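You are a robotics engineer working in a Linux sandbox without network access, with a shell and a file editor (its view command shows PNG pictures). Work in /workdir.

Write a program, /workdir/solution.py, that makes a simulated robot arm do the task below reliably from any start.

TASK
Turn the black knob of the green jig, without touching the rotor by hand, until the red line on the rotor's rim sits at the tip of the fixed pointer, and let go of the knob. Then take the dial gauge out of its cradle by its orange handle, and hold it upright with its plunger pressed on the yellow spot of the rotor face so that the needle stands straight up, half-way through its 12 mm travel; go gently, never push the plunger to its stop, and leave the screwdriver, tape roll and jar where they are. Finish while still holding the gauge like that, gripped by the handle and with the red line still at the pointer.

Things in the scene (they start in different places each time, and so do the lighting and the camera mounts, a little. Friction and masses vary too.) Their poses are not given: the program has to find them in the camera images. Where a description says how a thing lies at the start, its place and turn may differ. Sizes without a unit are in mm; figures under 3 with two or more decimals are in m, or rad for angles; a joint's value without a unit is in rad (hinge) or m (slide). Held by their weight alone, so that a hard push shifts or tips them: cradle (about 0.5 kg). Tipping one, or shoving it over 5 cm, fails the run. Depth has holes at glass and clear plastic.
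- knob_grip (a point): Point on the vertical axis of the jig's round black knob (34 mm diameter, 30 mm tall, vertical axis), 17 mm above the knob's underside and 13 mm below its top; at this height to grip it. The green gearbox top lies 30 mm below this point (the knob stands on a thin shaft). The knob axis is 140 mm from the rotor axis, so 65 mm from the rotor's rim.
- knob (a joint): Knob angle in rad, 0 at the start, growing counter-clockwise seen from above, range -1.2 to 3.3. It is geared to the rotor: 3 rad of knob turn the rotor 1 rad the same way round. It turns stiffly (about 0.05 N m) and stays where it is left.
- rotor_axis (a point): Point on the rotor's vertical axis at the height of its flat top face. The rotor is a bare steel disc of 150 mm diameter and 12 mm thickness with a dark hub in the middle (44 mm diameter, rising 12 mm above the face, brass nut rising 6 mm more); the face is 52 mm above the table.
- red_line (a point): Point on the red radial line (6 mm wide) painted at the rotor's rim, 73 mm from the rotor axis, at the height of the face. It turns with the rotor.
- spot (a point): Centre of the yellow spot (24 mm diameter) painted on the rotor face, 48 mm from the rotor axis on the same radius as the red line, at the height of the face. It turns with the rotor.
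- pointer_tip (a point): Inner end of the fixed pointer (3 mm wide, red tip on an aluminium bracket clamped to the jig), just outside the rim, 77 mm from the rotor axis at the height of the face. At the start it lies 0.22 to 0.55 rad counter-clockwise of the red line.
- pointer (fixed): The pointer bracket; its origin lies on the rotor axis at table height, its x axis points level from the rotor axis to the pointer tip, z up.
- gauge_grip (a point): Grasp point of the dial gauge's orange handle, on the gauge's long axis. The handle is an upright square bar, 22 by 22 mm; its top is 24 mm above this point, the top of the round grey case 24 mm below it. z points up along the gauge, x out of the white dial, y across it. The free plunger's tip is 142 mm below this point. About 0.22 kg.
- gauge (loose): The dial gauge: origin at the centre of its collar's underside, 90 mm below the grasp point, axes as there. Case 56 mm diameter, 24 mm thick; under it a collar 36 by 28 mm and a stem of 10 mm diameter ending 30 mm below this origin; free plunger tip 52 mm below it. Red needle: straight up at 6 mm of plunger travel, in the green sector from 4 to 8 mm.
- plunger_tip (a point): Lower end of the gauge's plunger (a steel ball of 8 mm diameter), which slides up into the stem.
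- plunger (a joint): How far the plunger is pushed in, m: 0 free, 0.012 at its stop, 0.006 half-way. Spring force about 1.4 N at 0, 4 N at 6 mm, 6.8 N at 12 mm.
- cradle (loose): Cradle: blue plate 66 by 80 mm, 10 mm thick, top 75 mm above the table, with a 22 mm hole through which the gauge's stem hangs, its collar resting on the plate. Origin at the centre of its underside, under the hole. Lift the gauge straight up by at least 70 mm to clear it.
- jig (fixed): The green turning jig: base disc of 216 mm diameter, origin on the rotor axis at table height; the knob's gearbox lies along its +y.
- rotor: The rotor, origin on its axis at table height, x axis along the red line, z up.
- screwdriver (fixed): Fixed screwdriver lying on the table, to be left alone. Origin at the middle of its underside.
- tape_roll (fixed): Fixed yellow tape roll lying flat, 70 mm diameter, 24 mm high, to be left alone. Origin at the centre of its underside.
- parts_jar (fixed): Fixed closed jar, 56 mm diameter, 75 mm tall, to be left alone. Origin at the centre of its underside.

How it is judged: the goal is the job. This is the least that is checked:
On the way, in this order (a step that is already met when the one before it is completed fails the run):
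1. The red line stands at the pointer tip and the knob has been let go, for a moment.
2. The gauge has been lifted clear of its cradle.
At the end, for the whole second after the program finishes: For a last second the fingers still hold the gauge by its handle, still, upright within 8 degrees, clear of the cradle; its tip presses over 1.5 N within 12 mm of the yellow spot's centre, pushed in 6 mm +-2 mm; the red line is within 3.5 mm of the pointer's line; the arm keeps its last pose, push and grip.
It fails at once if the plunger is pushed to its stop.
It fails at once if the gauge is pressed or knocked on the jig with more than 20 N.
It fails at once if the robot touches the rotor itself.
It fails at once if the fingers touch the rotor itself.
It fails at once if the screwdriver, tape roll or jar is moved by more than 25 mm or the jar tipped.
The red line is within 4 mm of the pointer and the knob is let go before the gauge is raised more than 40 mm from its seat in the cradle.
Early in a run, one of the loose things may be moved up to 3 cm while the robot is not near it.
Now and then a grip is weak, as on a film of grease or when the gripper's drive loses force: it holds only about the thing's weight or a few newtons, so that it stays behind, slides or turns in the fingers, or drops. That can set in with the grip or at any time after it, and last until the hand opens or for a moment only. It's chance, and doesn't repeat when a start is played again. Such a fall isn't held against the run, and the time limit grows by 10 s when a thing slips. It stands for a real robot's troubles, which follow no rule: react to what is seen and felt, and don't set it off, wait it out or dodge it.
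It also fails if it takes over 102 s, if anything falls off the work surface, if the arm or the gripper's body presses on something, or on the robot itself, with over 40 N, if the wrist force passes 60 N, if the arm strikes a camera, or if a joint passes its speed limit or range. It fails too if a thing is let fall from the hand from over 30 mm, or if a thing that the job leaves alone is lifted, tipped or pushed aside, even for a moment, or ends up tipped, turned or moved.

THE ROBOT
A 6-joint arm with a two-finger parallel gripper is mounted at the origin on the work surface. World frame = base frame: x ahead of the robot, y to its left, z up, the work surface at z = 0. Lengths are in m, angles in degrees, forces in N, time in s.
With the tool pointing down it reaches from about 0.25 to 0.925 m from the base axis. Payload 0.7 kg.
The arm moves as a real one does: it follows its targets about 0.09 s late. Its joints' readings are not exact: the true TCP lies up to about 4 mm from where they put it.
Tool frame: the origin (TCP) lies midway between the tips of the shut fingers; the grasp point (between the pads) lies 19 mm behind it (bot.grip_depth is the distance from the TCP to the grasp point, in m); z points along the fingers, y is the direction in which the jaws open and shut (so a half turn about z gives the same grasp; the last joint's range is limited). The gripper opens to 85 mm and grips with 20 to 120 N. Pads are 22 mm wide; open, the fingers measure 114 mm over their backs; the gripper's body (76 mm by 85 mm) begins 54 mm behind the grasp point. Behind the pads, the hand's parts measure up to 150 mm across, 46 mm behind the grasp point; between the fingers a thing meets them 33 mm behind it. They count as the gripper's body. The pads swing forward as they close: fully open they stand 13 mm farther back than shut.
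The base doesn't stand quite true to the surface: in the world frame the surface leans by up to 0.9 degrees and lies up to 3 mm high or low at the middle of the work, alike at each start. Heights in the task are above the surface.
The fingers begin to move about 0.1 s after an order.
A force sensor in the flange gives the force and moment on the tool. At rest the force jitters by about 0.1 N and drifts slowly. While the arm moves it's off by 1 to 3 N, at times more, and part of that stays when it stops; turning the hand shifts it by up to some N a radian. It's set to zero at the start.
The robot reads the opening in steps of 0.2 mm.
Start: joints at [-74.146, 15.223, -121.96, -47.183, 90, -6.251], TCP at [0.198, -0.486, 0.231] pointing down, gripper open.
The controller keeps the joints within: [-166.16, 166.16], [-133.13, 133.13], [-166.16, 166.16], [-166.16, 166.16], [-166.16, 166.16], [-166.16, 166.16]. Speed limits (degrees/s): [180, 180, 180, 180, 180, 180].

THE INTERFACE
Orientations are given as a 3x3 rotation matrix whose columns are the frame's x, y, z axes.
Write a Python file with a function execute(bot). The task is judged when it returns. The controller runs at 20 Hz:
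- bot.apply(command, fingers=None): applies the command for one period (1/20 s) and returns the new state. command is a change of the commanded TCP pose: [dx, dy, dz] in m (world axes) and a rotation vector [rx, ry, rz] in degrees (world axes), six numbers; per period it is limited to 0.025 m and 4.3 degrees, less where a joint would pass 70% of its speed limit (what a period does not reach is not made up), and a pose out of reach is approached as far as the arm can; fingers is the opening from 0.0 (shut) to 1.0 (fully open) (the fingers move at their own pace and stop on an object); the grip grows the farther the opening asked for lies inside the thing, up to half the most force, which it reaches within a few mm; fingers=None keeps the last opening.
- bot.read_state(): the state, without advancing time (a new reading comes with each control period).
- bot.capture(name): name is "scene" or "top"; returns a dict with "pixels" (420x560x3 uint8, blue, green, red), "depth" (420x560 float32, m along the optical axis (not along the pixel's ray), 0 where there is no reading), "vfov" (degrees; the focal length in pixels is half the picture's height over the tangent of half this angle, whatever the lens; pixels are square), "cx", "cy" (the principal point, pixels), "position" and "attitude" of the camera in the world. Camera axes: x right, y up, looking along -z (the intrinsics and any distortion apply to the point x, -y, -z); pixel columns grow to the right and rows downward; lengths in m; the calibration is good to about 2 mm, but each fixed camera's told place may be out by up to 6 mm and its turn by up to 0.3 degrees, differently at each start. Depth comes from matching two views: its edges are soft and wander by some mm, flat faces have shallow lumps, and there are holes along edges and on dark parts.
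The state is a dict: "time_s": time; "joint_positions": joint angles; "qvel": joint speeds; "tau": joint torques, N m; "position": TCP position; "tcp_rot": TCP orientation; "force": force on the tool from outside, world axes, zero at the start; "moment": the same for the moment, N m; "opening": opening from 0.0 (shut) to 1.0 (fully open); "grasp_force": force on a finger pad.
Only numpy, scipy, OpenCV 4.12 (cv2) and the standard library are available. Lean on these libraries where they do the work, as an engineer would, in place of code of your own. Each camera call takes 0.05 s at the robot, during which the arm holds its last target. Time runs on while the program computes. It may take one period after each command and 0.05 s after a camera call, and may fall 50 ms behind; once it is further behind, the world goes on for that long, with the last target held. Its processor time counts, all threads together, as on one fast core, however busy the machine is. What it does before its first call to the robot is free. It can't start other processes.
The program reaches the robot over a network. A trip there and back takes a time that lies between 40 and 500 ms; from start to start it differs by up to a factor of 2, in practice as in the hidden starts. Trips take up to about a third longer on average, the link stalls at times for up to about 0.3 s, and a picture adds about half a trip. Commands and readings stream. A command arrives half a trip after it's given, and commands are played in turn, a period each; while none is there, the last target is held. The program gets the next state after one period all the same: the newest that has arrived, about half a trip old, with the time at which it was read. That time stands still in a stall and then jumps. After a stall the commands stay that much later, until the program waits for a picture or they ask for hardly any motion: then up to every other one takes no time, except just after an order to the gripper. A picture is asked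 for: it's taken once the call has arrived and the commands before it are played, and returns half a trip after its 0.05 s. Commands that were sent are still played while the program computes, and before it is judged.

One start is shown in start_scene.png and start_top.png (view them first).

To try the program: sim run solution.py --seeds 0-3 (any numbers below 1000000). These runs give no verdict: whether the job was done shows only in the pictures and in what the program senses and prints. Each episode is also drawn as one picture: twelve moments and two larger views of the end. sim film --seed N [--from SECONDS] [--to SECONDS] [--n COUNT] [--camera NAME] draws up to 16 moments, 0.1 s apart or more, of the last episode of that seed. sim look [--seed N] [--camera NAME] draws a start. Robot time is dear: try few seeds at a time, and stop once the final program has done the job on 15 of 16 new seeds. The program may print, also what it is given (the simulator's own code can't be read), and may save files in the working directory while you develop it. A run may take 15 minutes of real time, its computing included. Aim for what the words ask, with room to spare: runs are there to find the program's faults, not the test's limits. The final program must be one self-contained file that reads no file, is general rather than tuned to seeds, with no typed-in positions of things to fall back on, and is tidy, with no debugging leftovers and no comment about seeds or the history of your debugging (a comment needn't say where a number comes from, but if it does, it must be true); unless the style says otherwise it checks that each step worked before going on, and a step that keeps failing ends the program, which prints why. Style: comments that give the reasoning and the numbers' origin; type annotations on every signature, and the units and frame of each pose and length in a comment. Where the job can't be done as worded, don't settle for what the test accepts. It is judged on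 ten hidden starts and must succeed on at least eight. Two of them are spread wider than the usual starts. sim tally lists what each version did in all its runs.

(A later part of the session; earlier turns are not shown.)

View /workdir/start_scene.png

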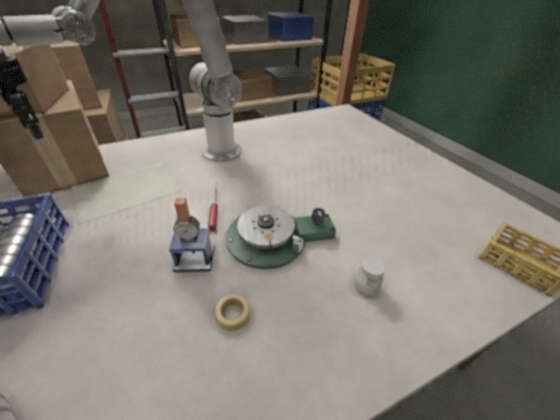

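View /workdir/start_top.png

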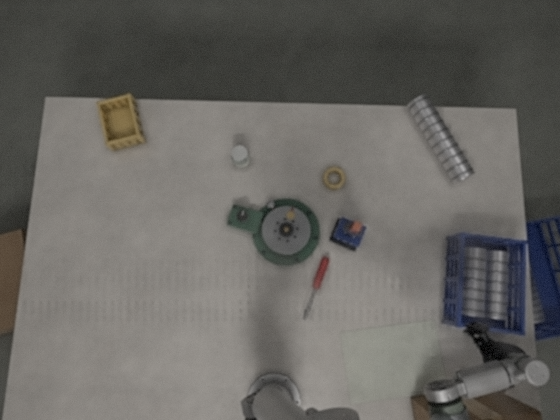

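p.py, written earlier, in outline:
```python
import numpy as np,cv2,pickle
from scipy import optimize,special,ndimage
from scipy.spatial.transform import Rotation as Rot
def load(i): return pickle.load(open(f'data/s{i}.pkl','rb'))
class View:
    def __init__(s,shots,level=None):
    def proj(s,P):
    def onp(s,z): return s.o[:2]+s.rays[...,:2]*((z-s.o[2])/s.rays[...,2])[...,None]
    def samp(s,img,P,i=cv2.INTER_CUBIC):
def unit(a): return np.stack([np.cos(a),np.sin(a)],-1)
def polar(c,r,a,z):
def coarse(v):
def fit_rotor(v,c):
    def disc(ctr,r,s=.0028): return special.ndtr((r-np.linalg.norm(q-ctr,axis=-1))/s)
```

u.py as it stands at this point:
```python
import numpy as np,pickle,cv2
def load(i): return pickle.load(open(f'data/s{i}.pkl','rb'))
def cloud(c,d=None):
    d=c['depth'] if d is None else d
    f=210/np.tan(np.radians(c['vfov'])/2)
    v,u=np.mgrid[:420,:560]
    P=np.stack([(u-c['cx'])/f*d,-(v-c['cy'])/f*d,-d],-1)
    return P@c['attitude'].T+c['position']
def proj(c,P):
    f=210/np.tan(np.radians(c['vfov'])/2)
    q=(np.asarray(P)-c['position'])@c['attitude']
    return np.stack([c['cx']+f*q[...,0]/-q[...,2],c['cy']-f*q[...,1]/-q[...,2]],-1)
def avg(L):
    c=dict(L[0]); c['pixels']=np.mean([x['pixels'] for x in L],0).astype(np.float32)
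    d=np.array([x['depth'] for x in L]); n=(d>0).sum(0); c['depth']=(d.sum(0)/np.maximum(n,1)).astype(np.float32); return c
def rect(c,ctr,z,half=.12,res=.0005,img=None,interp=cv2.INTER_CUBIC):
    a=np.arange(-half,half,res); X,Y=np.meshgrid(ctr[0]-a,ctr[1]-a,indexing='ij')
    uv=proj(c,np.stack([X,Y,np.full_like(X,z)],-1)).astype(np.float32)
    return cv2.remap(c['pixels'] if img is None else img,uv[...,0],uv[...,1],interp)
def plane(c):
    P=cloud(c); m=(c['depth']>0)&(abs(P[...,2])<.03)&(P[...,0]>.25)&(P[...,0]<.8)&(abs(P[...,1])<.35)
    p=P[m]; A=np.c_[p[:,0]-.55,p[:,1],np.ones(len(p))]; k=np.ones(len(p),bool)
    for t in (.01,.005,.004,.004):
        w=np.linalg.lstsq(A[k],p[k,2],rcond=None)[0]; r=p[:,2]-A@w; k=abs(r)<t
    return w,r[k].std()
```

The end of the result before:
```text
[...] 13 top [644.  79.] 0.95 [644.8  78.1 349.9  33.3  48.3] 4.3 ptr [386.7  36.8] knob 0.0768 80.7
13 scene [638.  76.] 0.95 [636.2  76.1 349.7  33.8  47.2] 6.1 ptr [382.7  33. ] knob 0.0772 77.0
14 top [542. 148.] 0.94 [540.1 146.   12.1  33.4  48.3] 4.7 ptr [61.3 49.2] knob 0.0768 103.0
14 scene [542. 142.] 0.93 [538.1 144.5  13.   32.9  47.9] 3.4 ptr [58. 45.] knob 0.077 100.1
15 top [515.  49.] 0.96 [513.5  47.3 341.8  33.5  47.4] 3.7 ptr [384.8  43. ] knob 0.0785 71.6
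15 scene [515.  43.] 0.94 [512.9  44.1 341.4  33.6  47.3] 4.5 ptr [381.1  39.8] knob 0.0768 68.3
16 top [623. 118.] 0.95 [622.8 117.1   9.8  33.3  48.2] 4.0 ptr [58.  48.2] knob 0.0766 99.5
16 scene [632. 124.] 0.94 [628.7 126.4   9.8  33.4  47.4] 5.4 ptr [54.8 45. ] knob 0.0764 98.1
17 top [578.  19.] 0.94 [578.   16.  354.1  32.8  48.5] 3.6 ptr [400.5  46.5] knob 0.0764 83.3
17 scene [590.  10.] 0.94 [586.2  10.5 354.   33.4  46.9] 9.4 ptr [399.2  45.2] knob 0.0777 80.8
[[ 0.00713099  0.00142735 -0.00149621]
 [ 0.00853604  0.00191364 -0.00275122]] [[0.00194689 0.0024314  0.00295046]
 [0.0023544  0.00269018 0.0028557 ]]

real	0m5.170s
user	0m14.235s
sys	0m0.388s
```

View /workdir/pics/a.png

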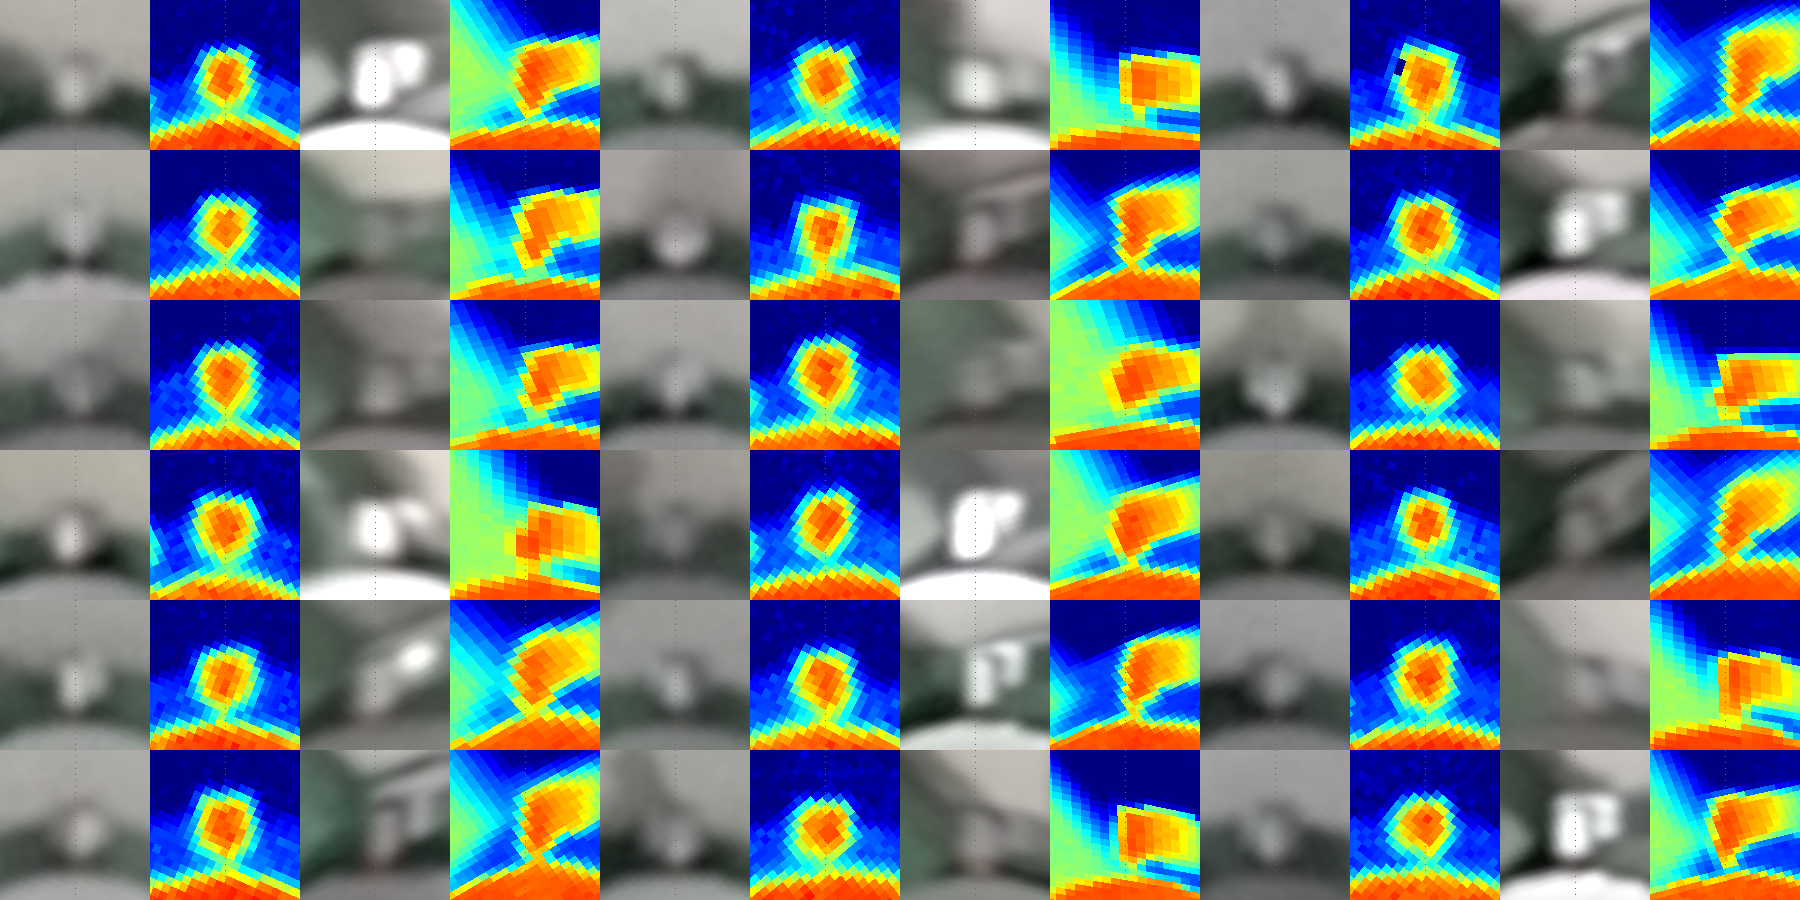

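```bash
cd /workdir; export OPENBLAS_NUM_THREADS=1; cat > v.py <<'E'
from p import *
F=pickle.load(open('data/fit.pkl','rb')); T=[];rows=[]
def ptr(v,c,a0):
    a=a0+np.radians(np.arange(-25,25,.1)); r=np.arange(.084,.104,.001)
    h=np.nan_to_num(v.samp(v.P[...,2],polar(c,r,a,.052),cv2.INTER_LINEAR),nan=.03)
    pr=np.clip(h,.025,.05).mean(0); pr=ndimage.gaussian_filter1d(pr,30); return a[150+pr[150:-150].argmax()]-a0
for i in range(18):
    D=load(i); at=F[i][0][1]; e=[]; row=[]
    for j,n in enumerate(('top','scene')):
        v=View(D[n]); x=F[i][j][0]; c=x[:2]
        if j:
            # centre from the face's depth points
            q=v.onp(.052)
            X,Y=np.meshgrid(np.arange(-.08,.08,.001),np.arange(-.08,.08,.001),indexing='ij')
        d=v.P[...,:2]-c; r=np.linalg.norm(d,axis=-1); a=(np.arctan2(d[...,1],d[...,0])-at+np.pi)%(2*np.pi)-np.pi
        m=(r>.083)&(r<.108)&(abs(a)<.15)&(v.P[...,2]>.042); w=v.P[m][:,2]-.042
        e.append(np.average(a[m],weights=w))
        if j==0:
            e+=[ptr(v,c,at)]+[ptr(View([s]),c,at) for s in D[n]]
            aa=np.radians(np.arange(-15,15.01,.1)); im=v.samp(v.pixels,polar(c,np.arange(.081,.092,.001),at+aa,.052)).mean(0)
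            for pr in (im[:,2],(im[:,2]-im[:,1])/im.sum(1)):
                pr=ndimage.gaussian_filter1d(pr,15); e.append(aa[pr.argmax()])
        px=v.pixels;P=v.P
        g=(px[...,2]>px[...,1]*1.15)&(px[...,2]>px[...,0]*1.25)&(P[...,2]>.14)&(P[...,2]<.2)&(P[...,0]>.3)&(abs(P[...,1])<.4)
        ctr=np.median(P[g],0)
        u,vv=v.proj(ctr-[0,0,.06]).round().astype(int)
        row.append(1.25*cv2.resize(px[vv-50:vv+50,u-32:u+32] if j else px[vv-24:vv+24,u-32:u+32],None,fx=5,fy=5,interpolation=cv2.INTER_CUBIC))
        im=np.zeros((320,320,3),np.uint8); p=P[(np.linalg.norm(P[...,:2]-ctr[:2],axis=-1)<.07)&(P[...,2]>.06)]; p=p[p[:,2].argsort()]
        cols=cv2.applyColorMap(((p[:,2]-.05)/.145*255).clip(0,255).astype(np.uint8)[:,None],cv2.COLORMAP_JET)[:,0]
        for q,cc in zip(p,cols): cv2.circle(im,(int(160-(q[1]-ctr[1])*2500),int(160-(q[0]-ctr[0])*2500)),2,cc.tolist(),-1)
        row.append(im)
    rows.append(np.vstack(row))
    T.append(np.degrees(e))
np.set_printoptions(suppress=True,precision=2,linewidth=150); T=np.array(T); print('top3d, topprofile, 4 singles, lum, chroma, scene3d');print(T,T.mean(0),T.std(0),sep='\n')
cv2.imwrite('pics/a.png',np.hstack(rows[2:8]).clip(0,255).astype(np.uint8))
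E
time python3 v.py
```

View /workdir/pics/a.png

```text
top3d, topprofile, 4 singles, lum, chroma, scene3d
[[ 0.14  0.    0.   -0.8  -0.1   0.7   0.7  -0.5  -1.99]
 [-0.15  0.1  -0.1   0.6   0.1  -0.5   0.9   0.7  -3.07]
 [-0.02 -0.1   0.2  -0.2  -0.5   0.2  -0.7  -2.2  -3.68]
 [-0.    0.1   0.5   0.5  -0.1  -0.3  -0.4  -0.8  -1.78]
 [ 0.12  0.1  -0.1  -0.3   0.    0.6  -0.8  -0.4  -1.97]
 [ 0.1   0.1   0.4  -0.6   0.2   0.4   0.5  -0.6  -2.61]
 [ 0.14 -0.2  -0.4   0.3   0.   -0.3  -1.1  -1.   -3.39]
 [ 0.12 -0.1  -0.5  -0.4   0.    0.6  -0.2   0.4  -2.1 ]
 [-0.45  0.    0.6   0.3  -1.2  -0.3  -0.3  -0.1  -1.92]
 [-0.15  0.   -0.1   0.2  -0.3   0.4   1.6  -0.9  -2.23]
 [-0.26  0.1  -0.5   0.5   0.    1.1   0.1  -0.7  -1.87]
 [ 0.07  0.    0.    0.1   0.8  -0.9  -0.2  -0.1  -2.19]
 [ 0.47  0.   -0.4   0.5   0.3  -0.5  -0.   -0.1  -0.83]
 [-0.02  0.2   0.2   0.1   0.8   0.1  -0.4  -1.3  -3.42]
 [-0.15  0.    0.3   0.   -0.1   0.   -0.8  -0.   -1.69]
 [-0.03  0.    0.3   0.2  -0.1  -0.4  -1.9  -0.4  -3.  ]
 [-0.37  0.2   0.3   0.1   0.6  -0.4  -0.9  -0.5  -2.19]
 [-0.09  0.2   0.1   0.6   0.4   0.    1.3   0.3  -0.94]]
[-0.03  0.04  0.04  0.09  0.04  0.03 -0.14 -0.46 -2.27]
[0.21 0.11 0.33 0.4  0.45 0.51 0.86 0.65 0.77]

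real	0m3.932s
user	0m3.453s
sys	0m0.428s
```

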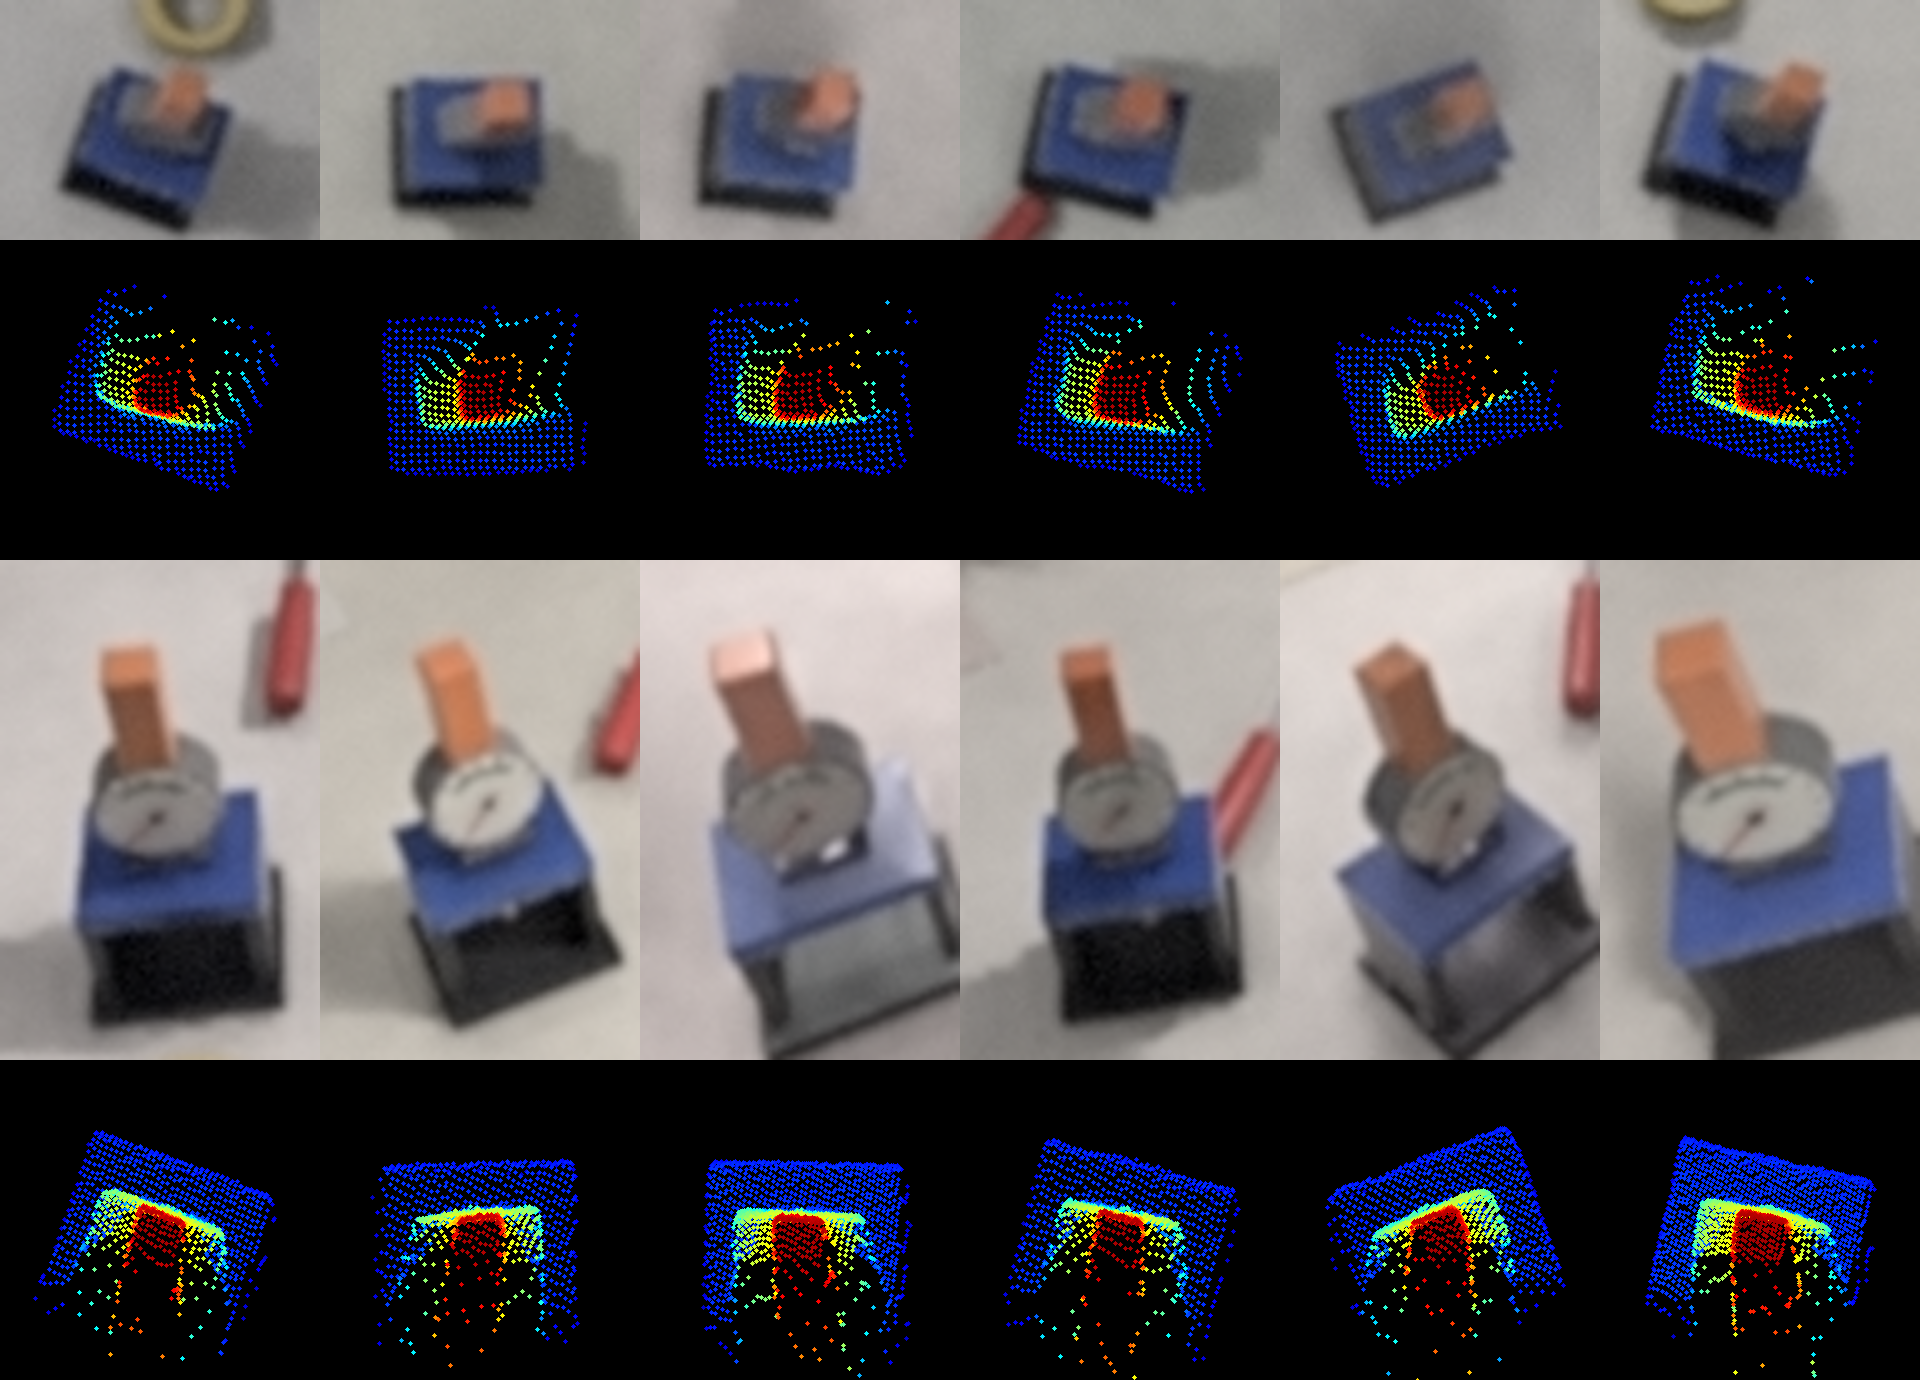

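```bash
cd /workdir; cat > a_vision.py <<'E'
"""Turn the jig's red line to the pointer, then hold the dial gauge on the yellow spot.

Units: m, rad, N and s, unless a name or a comment says otherwise.
Frames:
  world  the robot's base frame, used only when talking to the robot.
  table  the world frame levelled so that the work surface is z = 0. Every pose and
         point is in this frame unless a comment names another.
  tool   origin at the TCP, z along the fingers, y along the jaws' travel.
  gauge  origin at the handle's grasp point, z up the gauge, x out of the dial.
"""
from __future__ import annotations

from dataclasses import dataclass
from typing import Any, Callable

import cv2
import numpy as np
from numpy.typing import ArrayLike
from scipy import ndimage, optimize, special
from scipy.spatial.transform import Rotation

Array = np.ndarray

# Sizes from the task description, m. Heights are above the table.
FACE_Z = 0.052
ROTOR_RADIUS = 0.075
HUB_RADIUS, HUB_RISE, NUT_RISE = 0.022, 0.012, 0.018
SPOT_RADIUS, SPOT_ORBIT, LINE_ORBIT = 0.012, 0.048, 0.073
KNOB_RADIUS, KNOB_HEIGHT, KNOB_ORBIT = 0.017, 0.030, 0.140
GEAR_RATIO = 3.0  # rad of knob per rad of rotor
HANDLE_HALF = np.array([0.011, 0.011, 0.024])  # half sizes, gauge frame
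CASE_RADIUS, CASE_HALF_THICKNESS = 0.028, 0.012
CASE_DROP, COLLAR_DROP, STEM_DROP, TIP_DROP = 0.052, 0.090, 0.120, 0.142  # below the grasp point
PLATE_Z = 0.075
HALF_TRAVEL = 0.006
FULL_OPENING = 0.085

# Sizes the description leaves out, measured in the camera images, m.
KNOB_TOP_Z = 0.077
BOLT_ORBIT = 0.033  # eight dark holes, the spot midway between two of them
NUT_RADIUS = 0.008
BRACKET_SPAN = (0.084, 0.104)  # radii covered by the top of the pointer's bracket
BLUR = 0.0028  # softness of an edge on the rotor face: about one pixel

UP = np.array([0.0, 0.0, 1.0])


class StepFailed(Exception):
    """A step could not be completed; the message says why."""


# ---------------------------------------------------------------- geometry

@dataclass(frozen=True)
class Pose:
    """A frame given in a parent frame: axes as the columns of `rot`, origin `pos` in m."""

    rot: Array
    pos: Array

    def __matmul__(self, child: Pose) -> Pose:
        return Pose(self.rot @ child.rot, self.to_parent(child.pos))

    def inverse(self) -> Pose:
        return Pose(self.rot.T, -self.pos @ self.rot)

    def to_parent(self, points: ArrayLike) -> Array:
        return np.asarray(points) @ self.rot.T + self.pos

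    def to_local(self, points: ArrayLike) -> Array:
        return (np.asarray(points) - self.pos) @ self.rot

    def shifted(self, shift: ArrayLike) -> Pose:
        """The same pose moved by `shift` (m, parent frame)."""
        return Pose(self.rot, self.pos + shift)


def turn(rotvec: ArrayLike) -> Array:
    """Rotation matrix of a rotation vector (rad)."""
    return Rotation.from_rotvec(rotvec).as_matrix()


def turn_between(start: Array, end: Array) -> Array:
    """Rotation vector (rad, parent axes) that takes one orientation to another."""
    return Rotation.from_matrix(end @ start.T).as_rotvec()


def heading(angle: ArrayLike) -> Array:
    """Level unit vector(s) at `angle` (rad) counter-clockwise from x."""
    return np.stack([np.cos(angle), np.sin(angle), np.zeros_like(angle)], -1)


def bearing(vector: Array) -> Array:
    """Angle(s) (rad) of vector(s) about the vertical, counter-clockwise from x."""
    return np.arctan2(vector[..., 1], vector[..., 0])


def wrap(angle: ArrayLike) -> Array:
    """The same angle(s) within +-pi."""
    return (np.asarray(angle) + np.pi) % (2 * np.pi) - np.pi


def length(vectors: Array) -> Array:
    return np.linalg.norm(vectors, axis=-1)


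def box_distance(points: Array, half: ArrayLike) -> Array:
    """Signed distance (m) from points to a box of half sizes `half` about their origin."""
    excess = np.abs(points) - half
    return length(np.maximum(excess, 0)) + np.minimum(excess.max(-1), 0)


def cylinder_distance(points: Array, axis: int, radius: float, half: float) -> Array:
    """Signed distance (m) from points to a cylinder about their origin, along `axis`."""
    across = length(np.delete(points, axis, -1))
    return box_distance(np.stack([across, points[..., axis]], -1), [radius, half])


def gauge_distance(points: Array) -> Array:
    """Signed distance (m) from points (gauge frame) to the gauge's handle, case, collar and stem."""
    return np.minimum.reduce([
        box_distance(points + 0.002 * UP, HANDLE_HALF + 0.002 * UP),  # runs on into the case
        cylinder_distance(points + CASE_DROP * UP, 0, CASE_RADIUS, CASE_HALF_THICKNESS),
        box_distance(points + (COLLAR_DROP - 0.005) * UP, [0.014, 0.018, 0.005]),
        cylinder_distance(points + (STEM_DROP - 0.015) * UP, 2, 0.005, 0.015),
    ])


# ----------------------------------------------------------------- cameras

class View:
    """The mean of several pictures from one camera: noise and wandering edges average out."""

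    def __init__(self, shots: list[dict[str, Any]], correction: Pose) -> None:
        """`correction` takes the camera's told world pose to the frame the view is to be in."""
        first = shots[0]
        self.pose = correction @ Pose(np.asarray(first["attitude"]), np.asarray(first["position"]))
        self.pixels = np.mean([shot["pixels"] for shot in shots], 0, dtype=np.float32)
        depths = np.array([shot["depth"] for shot in shots])
        readings = (depths > 0).sum(0, dtype=np.float32)
        depth = depths.sum(0) / np.maximum(readings, 1)
        self.focal = depth.shape[0] / 2 / np.tan(np.radians(first["vfov"]) / 2)  # pixels
        self.principal = np.array([first["cx"], first["cy"]])  # pixels
        row, column = np.indices(depth.shape)
        self.rays = np.dstack([(column - first["cx"]) / self.focal, (first["cy"] - row) / self.focal,
                               -np.ones(depth.shape)]) @ self.pose.rot.T
        self.points = self.pose.pos + self.rays * np.where(readings > 0, depth, np.nan)[..., None]
        # Soft edges leave points hanging in the air behind an outline. A real surface
        # changes depth by less than about 7 pixel widths over a 3 by 3 patch.
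        spread = cv2.morphologyEx(depth, cv2.MORPH_GRADIENT, np.ones((3, 3)))
        self.solid = spread < 7 * depth / self.focal

    def sample(self, image: Array, points: Array) -> Array:
        """Values of `image` where a 2-D grid of points (m) appears in it."""
        local = self.pose.to_local(points)
        pixel = self.principal + self.focal * local[..., :2] / local[..., 2:] * [-1, 1]
        return cv2.remap(image.astype(np.float32), pixel.astype(np.float32), None, cv2.INTER_LINEAR)

    def on_level(self, height: float) -> Array:
        """Where each pixel's ray meets the level plane at `height` (m)."""
        return self.pose.pos + self.rays * (height - self.pose.pos[2]) / self.rays[..., 2:]


def in_reach(points: Array) -> Array:
    """Which points lie ahead of the robot within its stated reach."""
    radius = length(points[..., :2])
    return (radius > 0.25) & (radius < 0.925) & (points[..., 0] > 0.6 * radius)


def fit_table(view: View) -> Array:
    """The surface z = a x + b y + c in a world-frame view, as [a, b, c (m)]."""
    points = view.points[::3, ::3]
    points = points[in_reach(points)]
    design = np.c_[points[:, :2], np.ones(len(points))]
    plane = np.zeros(3)
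    for band in (0.025, 0.008, 0.004, 0.004):  # m; narrows until only the bare table is left
        near = np.abs(points[:, 2] - design @ plane) < band
        plane = np.linalg.lstsq(design[near], points[near, 2], rcond=None)[0]
    return plane


def table_pose(plane: Array) -> Pose:
    """The table frame in the world frame, for a plane from fit_table."""
    return Pose(turn([plane[1], -plane[0], 0]), plane[2] * UP)


class Cameras:
    """Both cameras, corrected so that they agree on the table and on the rotor's axis."""

    def __init__(self, bot: Any) -> None:
        self.bot = bot
        # One top picture gives the pointer to about 0.45 degrees; eight give a third of that.
        shots = {name: [bot.capture(name) for _ in range(count)]
                 for name, count in (("top", 8), ("scene", 3))}
        as_told = Pose(np.eye(3), np.zeros(3))
        planes = {name: fit_table(View(shots[name], as_told)) for name in shots}
        # The cameras' mounting errors are independent, so their mean is the best guess.
        self.table = table_pose(np.mean(list(planes.values()), 0))  # world frame
        levelled = {name: table_pose(planes[name]).inverse() for name in shots}
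        axes = {name: find_rotor(View(shots[name], levelled[name])) for name in shots}
        self.rotor = np.mean(list(axes.values()), 0)  # centre of the rotor's face
        self.corrections = {name: levelled[name].shifted(self.rotor - axes[name]) for name in shots}
        self.start_views = {name: View(shots[name], self.corrections[name]) for name in shots}

    def look(self, name: str, count: int) -> View:
        """A fresh table-frame view, the mean of `count` pictures."""
        return View([self.bot.capture(name) for _ in range(count)], self.corrections[name])


# ---------------------------------------------------------- seeing the jig

def ring(centre: Array, radii: Array, angles: Array) -> Array:
    """Level polar grid of points (m) about `centre`: a row per radius, a column per angle."""
    return centre + radii[:, None, None] * heading(angles)


def face_misfit(view: View, near: Array) -> Callable[[Array, float], Array]:
    """A function (face centre, spot angle) -> grey levels by which a drawn rotor misses the view.

    Only the shapes are modelled. Their colours are solved for each time, because
    the bare steel is anything from dark grey to white depending on the light.
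    """
    on_face = view.on_level(FACE_Z)
    inside = length(on_face - near) < ROTOR_RADIUS - 3 * BLUR
    points, colours = on_face[inside], view.pixels[inside]
    parallax = (near - view.pose.pos) * [1, 1, 0] / (view.pose.pos[2] - FACE_Z)  # m per m of rise

    def misfit(centre: Array, angle: float) -> Array:
        offsets = points - centre

        def disc(at: Array, radius: float, blur: float = BLUR) -> Array:
            return special.ndtr((radius - length(offsets - at)) / blur)

        spot, nut = SPOT_ORBIT * heading(angle), NUT_RISE * parallax
        hub = np.max([disc(rise * parallax, HUB_RADIUS) for rise in np.linspace(0, HUB_RISE, 3)], 0)
        bolts = sum(disc(BOLT_ORBIT * heading(angle + (k + 0.5) * np.pi / 4), BLUR) for k in range(8))
        line = (special.ndtr((offsets @ heading(angle) - SPOT_ORBIT - SPOT_RADIUS) / BLUR)
                * np.exp(-0.3 * (offsets @ heading(angle + np.pi / 2) / BLUR) ** 2))
        # Colour is blurred about twice as much as brightness, hence the doubled shapes.
        shapes = np.c_[np.ones(len(points)), offsets[:, :2] * (1 - hub)[:, None], bolts, line,
                       disc(spot, SPOT_RADIUS), disc(spot, SPOT_RADIUS, 2 * BLUR),
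                       hub, disc(HUB_RISE * parallax, HUB_RADIUS),
                       disc(nut, NUT_RADIUS), disc(nut, NUT_RADIUS, 2 * BLUR)]
        return (shapes @ np.linalg.lstsq(shapes, colours, rcond=None)[0] - colours).ravel()

    return misfit


def yellowest_angle(view: View, rotor: Array) -> float:
    """Rough angle (rad) of the yellow spot about the face centre `rotor`."""
    angles = np.radians(np.arange(-180, 180, 2))
    colours = view.sample(view.pixels, ring(rotor, SPOT_ORBIT + np.linspace(-0.006, 0.006, 5), angles))
    yellowness = (colours[..., 2] - colours[..., 0]).mean(0)
    return float(angles[ndimage.gaussian_filter1d(yellowness, 3, mode="wrap").argmax()])


def find_rotor(view: View) -> Array:
    """Centre of the rotor's face (m): roughly from its height, finely from its markings."""
    cell = 0.003  # m, about a pixel
    x, y = np.mgrid[0.2:0.95:cell, -0.6:0.6:cell]
    grid = np.dstack([x, y, np.full_like(x, FACE_Z)])
    at_face = view.sample(np.abs(view.points[..., 2] - FACE_Z) < 0.008, grid)
    radius = np.hypot(*np.mgrid[-33:34, -33:34]) * cell
    face = (radius > HUB_RADIUS + cell) & (radius < ROTOR_RADIUS - cell)
    beyond = (radius > ROTOR_RADIUS + 2 * cell) & (radius < 33 * cell)
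    score = cv2.filter2D(at_face, -1, face / face.sum() - beyond / beyond.sum())  # 1 if perfect
    if score.max() < 0.6:
        raise StepFailed("no rotor in sight")
    rough = grid[np.unravel_index(score.argmax(), score.shape)]
    misfit = face_misfit(view, rough)
    fit = optimize.least_squares(lambda p: misfit(np.r_[p[:2], FACE_Z], p[2]),
                                 [*rough[:2], yellowest_angle(view, rough)],
                                 x_scale=[0.001, 0.001, 0.02], loss="soft_l1", f_scale=4, ftol=1e-4)
    return np.r_[fit.x[:2], FACE_Z]


def find_red_line(view: View, rotor: Array) -> float | None:
    """Angle (rad) of the red line and the spot about `rotor`; None if the face is hidden."""
    face = ring(rotor, np.linspace(BOLT_ORBIT, 0.065, 5), np.radians(np.arange(0, 360, 5)))
    if view.sample(view.points[..., 2] > FACE_Z + 2 * NUT_RISE, face).mean() > 0.01:
        return None
    misfit = face_misfit(view, rotor)
    fit = optimize.least_squares(lambda p: misfit(rotor, p[0]), [yellowest_angle(view, rotor)],
                                 loss="soft_l1", f_scale=4, ftol=1e-4)
    return float(fit.x[0])


def find_knob(views: list[View], rotor: Array) -> Array:
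    """Centre of the knob's top (m): the one thing of its height on the gearbox's circle."""
    points = np.concatenate([view.points[view.solid] for view in views])
    radius, angle = length(points[:, :2] - rotor[:2]), bearing(points - rotor)

    def share(chosen: Array) -> Array:
        counts = np.histogram(angle[chosen], 360, (-np.pi, np.pi))[0]
        return ndimage.gaussian_filter1d(counts.astype(float), 4, mode="wrap")

    # The jar is as tall as the knob, but has no gearbox between itself and the rotor.
    gearbox_z = KNOB_TOP_Z - 0.043
    knob = share((np.abs(radius - KNOB_ORBIT) < KNOB_RADIUS) & (np.abs(points[:, 2] - KNOB_TOP_Z) < 0.01))
    gearbox = share((np.abs(radius - 0.105) < 0.015) & (np.abs(points[:, 2] - gearbox_z) < 0.006))
    rough = np.radians((knob * gearbox).argmax() - 179.5)

    def middle(at: float) -> Array:
        return np.r_[rotor[:2], KNOB_TOP_Z - KNOB_HEIGHT / 2] + KNOB_ORBIT * heading(at)

    near = points[length(points - middle(rough) - 0.005 * UP) < 0.028]
    if len(near) < 30:
        raise StepFailed("no knob in sight")
    fit = optimize.least_squares(
        lambda p: cylinder_distance(near - middle(p[0]), 2, KNOB_RADIUS, KNOB_HEIGHT / 2),
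        [rough], loss="cauchy", f_scale=0.002)
    return middle(fit.x[0]) + KNOB_HEIGHT / 2 * UP


def find_pointer(top: View, rotor: Array, knob: Array) -> float:
    """Angle (rad) of the pointer about `rotor`.

    The red tip is one pixel wide and drowns in the colour blur, but its bracket is
    symmetric about it and stands out from the jig's base in the top camera's depth.
    """
    step = np.radians(0.1)
    angles = np.arange(-np.pi, np.pi, step)
    # From above the gearbox's top up to the face's height; a hole in the depth counts as low.
    rise = np.clip(np.nan_to_num(top.points[..., 2]) - 0.030, 0, 0.020)
    profile = top.sample(rise, ring(rotor, np.linspace(*BRACKET_SPAN, 20), angles)).mean(0)
    profile[np.abs(wrap(angles - bearing(knob - rotor))) < np.radians(22)] = 0  # the gearbox
    profile = ndimage.gaussian_filter1d(profile, np.radians(3) / step, mode="wrap")
    if profile.max() < 0.004:
        raise StepFailed("no pointer in sight")
    return float(angles[profile.argmax()])


# -------------------------------------------------------- seeing the gauge

def is_orange(view: View) -> Array:
    """Which pixels have the handle's colour, which lies between the screwdriver's and the tape's."""
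    hue, saturation, _ = cv2.split(cv2.cvtColor(view.pixels, cv2.COLOR_BGR2HSV))  # degrees, 0..1
    return (hue > 6) & (hue < 32) & (saturation > 0.25)


def fit_gauge(points: Array, guess: Pose, free_turns: Array) -> tuple[Pose, float]:
    """Fit the gauge to points (m), letting it shift and turn about the rows of `free_turns`.

    Returns its pose and the number of points that lie on it.
    """
    middle = -CASE_DROP * UP  # gauge frame; turning about the case keeps shift and turn apart

    def posed(p: Array) -> Pose:
        rot = turn(p[3:] @ free_turns) @ guess.rot
        return Pose(rot, guess.to_parent(middle) + p[:3] - rot @ middle)

    fit = optimize.least_squares(lambda p: gauge_distance(posed(p).to_local(points)),
                                 np.zeros(3 + len(free_turns)), loss="cauchy", f_scale=0.0015,
                                 x_scale=[0.01] * 3 + [0.3] * len(free_turns), ftol=1e-4, max_nfev=30)
    return posed(fit.x), float((np.abs(fit.fun) < 0.003).sum())


def find_seated_gauge(views: list[View]) -> Pose | None:
    """Pose of the gauge standing in its cradle; None if it is not there."""
    seat_z = PLATE_Z + COLLAR_DROP
    orange = np.concatenate([view.points[is_orange(view) & view.solid] for view in views])
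    orange = orange[in_reach(orange) & (np.abs(orange[:, 2] - seat_z) < HANDLE_HALF[2] + 0.005)]
    if len(orange) < 15:
        return None
    grip = np.r_[np.median(orange[:, :2], 0), seat_z]
    points = np.concatenate([view.points[view.solid] for view in views])
    points = points[(length(points[:, :2] - grip[:2]) < 0.045)
                    & (points[:, 2] > PLATE_Z + 0.01) & (points[:, 2] < seat_z + 0.035)]
    pose, support = max((fit_gauge(points, Pose(turn(yaw * UP), grip), UP[None])
                         for yaw in np.radians([-60, 0, 60])), key=lambda fit: fit[1])
    return pose if support > 0.7 * len(points) else None
E
cat > t1.py <<'E'
import pickle,time,sys
from a_vision import *
np.set_printoptions(suppress=True,precision=1,linewidth=170)
class B:
    def __init__(s,i): s.D=pickle.load(open(f'data/s{i}.pkl','rb')); s.k=0
    def capture(s,n): s.k+=1; return s.D[n][s.k%4]
F=pickle.load(open('data/fit.pkl','rb'))
for i in range(18):
    t=time.process_time(); c=Cameras(B(i)); T,S=c.start_views.values()
    k=find_knob([T,S],c.rotor); p=find_pointer(T,c.rotor,k); r=find_red_line(T,c.rotor); t1=time.process_time()-t; rs=find_red_line(S,c.rotor)
    ks=[bearing(find_knob(v,c.rotor)-c.rotor)-r for v in([T,S],[T],[S])]
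    t=time.process_time();g=find_seated_gauge([T,S]); t2=time.process_time()-t
    gs=[find_seated_gauge([v]) for v in (T,S)]
    print(i,'knob',np.degrees(ks),'ptr',np.degrees(wrap([p-r,p-F[i][0][1],rs-r])),'g',g.pos*1000,np.degrees(bearing(g.rot[:,0])).round(1),[h and np.r_[(h.pos-g.pos)*1000,np.degrees(turn_between(g.rot,h.rot)[2])] for h in gs],round(t1,2),round(t2,2))
E
OPENBLAS_NUM_THREADS=1 python3 t1.py
```

```text
0 knob [89. 88. 89.] ptr [48.8 -0.   0.2] g [ 594.8 -172.8  165.4] -32.5 [array([ 0.6,  3.4, -1.3,  0.3]), array([-0.1, -0.2,  0.1, -0. ])] 0.33 0.07
1 knob [88.5 87.9 88.6] ptr [43.3  0.1 -0.6] g [ 606.2 -214.6  165.4] 1.6 [array([-0.8,  0.1,  0.3, -6.2]), array([ 0. , -0.3, -0.2,  0.1])] 0.26 0.11
2 knob [89.3 88.2 89.4] ptr [38.   0.   0.8] g [ 597.1 -161.1  165.4] -20.3 [array([-1.1,  2.1, -0.2, 24.3]), array([-0.1, -0.4,  0. , -0.2])] 0.23 0.07
3 knob [90.4 87.5 90.4] ptr [39.   0.   2.7] g [ 514.5 -183.3  164.4] 4.7 [array([ 3. ,  1.1, -0.4,  1. ]), array([ 0. , -0.1,  0.1,  0. ])] 0.21 0.1
4 knob [90.  88.5 90. ] ptr [39.6  0.1  0.3] g [ 594.1 -261.1  164.7] -2.3 [array([-2.7,  1.4, -1.4,  0.1]), array([ 0. , -0.2,  0.1, -0.2])] 0.23 0.11
5 knob [89.1 87.9 89.1] ptr [36.6  0.1  0.8] g [ 488.7 -184.9  165. ] -11.1 [array([-2.8,  2.1, -1.6, -0.6]), array([ 0.1,  0.3,  0.3, -0.2])] 0.25 0.08
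6 knob [89.5 87.4 89.5] ptr [42.9 -0.2  0. ] g [ 543.6 -230.3  164.8] 22.5 [array([ 5.4, -0.3,  0.9, -3.2]), array([-0.1,  0.3,  0.2, -0.1])] 0.23 0.06
7 knob [88.8 87.8 88.9] ptr [50.4 -0.1  1.2] g [ 611.8 -285.3  165.4] -11.6 [array([ 1.8,  1.8, -0.9, -3.6]), array([-0.1, -0.3,  0.1, -0. ])] 0.23 0.13
8 knob [89.4 88.1 89.5] ptr [42.7 -0.   0.8] g [ 405.2 -256.5  165.4] -16.2 [array([3.6, 0.4, 0.2, 5.2]), array([-0.2, -0.7, -0.3, -0. ])] 0.23 0.08
9 knob [89.5 88.3 89.6] ptr [53.   0.   0.8] g [ 555.3 -285.5  165.4] -21.6 [array([-2.2, -0.5, -0.9,  0.4]), array([ 0.1, -0. ,  0.2, -0.1])] 0.25 0.11
10 knob [89.3 88.3 89.3] ptr [51.4 -0.1  0.3] g [ 472.6 -255.   164.4] -4.9 [array([-0.2, -0.5,  0.4, 20.1]), array([ 0. ,  0.4, -0.3,  0.1])] 0.23 0.09
11 knob [89.3 87.3 89.3] ptr [38.  -0.  -0.4] g [ 481.4 -107.6  165.5] 4.5 [array([ 1.1,  1.4, -0.8, -5.4]), array([-0. ,  0.1,  0.3,  0.1])] 0.24 0.09
12 knob [89.6 92.1 89.6] ptr [37.   0.  -0.6] g [ 507.7 -266.6  164.9] 2.1 [array([ 0.9,  0.7,  0. , -7. ]), array([ 0.1, -2. , -0.4,  0. ])] 0.25 0.1
13 knob [89.  93.5 89.1] ptr [36.9  0.1 -0.2] g [ 594.1 -158.4  164.1] 18.6 [array([ 1. , -1.2, -0.1, -5.5]), array([-0.1,  0.2,  0.3, -0. ])] 0.25 0.08
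14 knob [89.5 91.5 89.6] ptr [49.3 -0.   1.4] g [ 645.9 -137.1  165.2] -25.4 [array([-1.1,  0.8, -0.6,  4.8]), array([-0.1, -0.2,  0.1,  0.1])] 0.25 0.07
15 knob [89.  87.2 89. ] ptr [43.   0.  -0.5] g [ 468.5 -202.   165.1] 23.3 [array([ 4.7,  4.2, -0.9,  1.6]), array([ 0. , -0.1,  0. ,  0.1])] 0.26 0.1
16 knob [89.3 87.8 89.4] ptr [48.4  0.1  0.1] g [ 449.7 -115.   164.7] 1.7 [array([-6.2,  2.8, -1.8,  0.7]), array([-0. ,  0.1,  0.4,  0.1])] 0.23 0.09
17 knob [89.  90.1 89. ] ptr [46.7  0.3 -0.1] g [ 495.9 -205.5  164.5] 2.1 [array([-3.1, -0.4, -0.1,  6.8]), array([ 0. , -0.1, -0. ,  0. ])] 0.23 0.08
```

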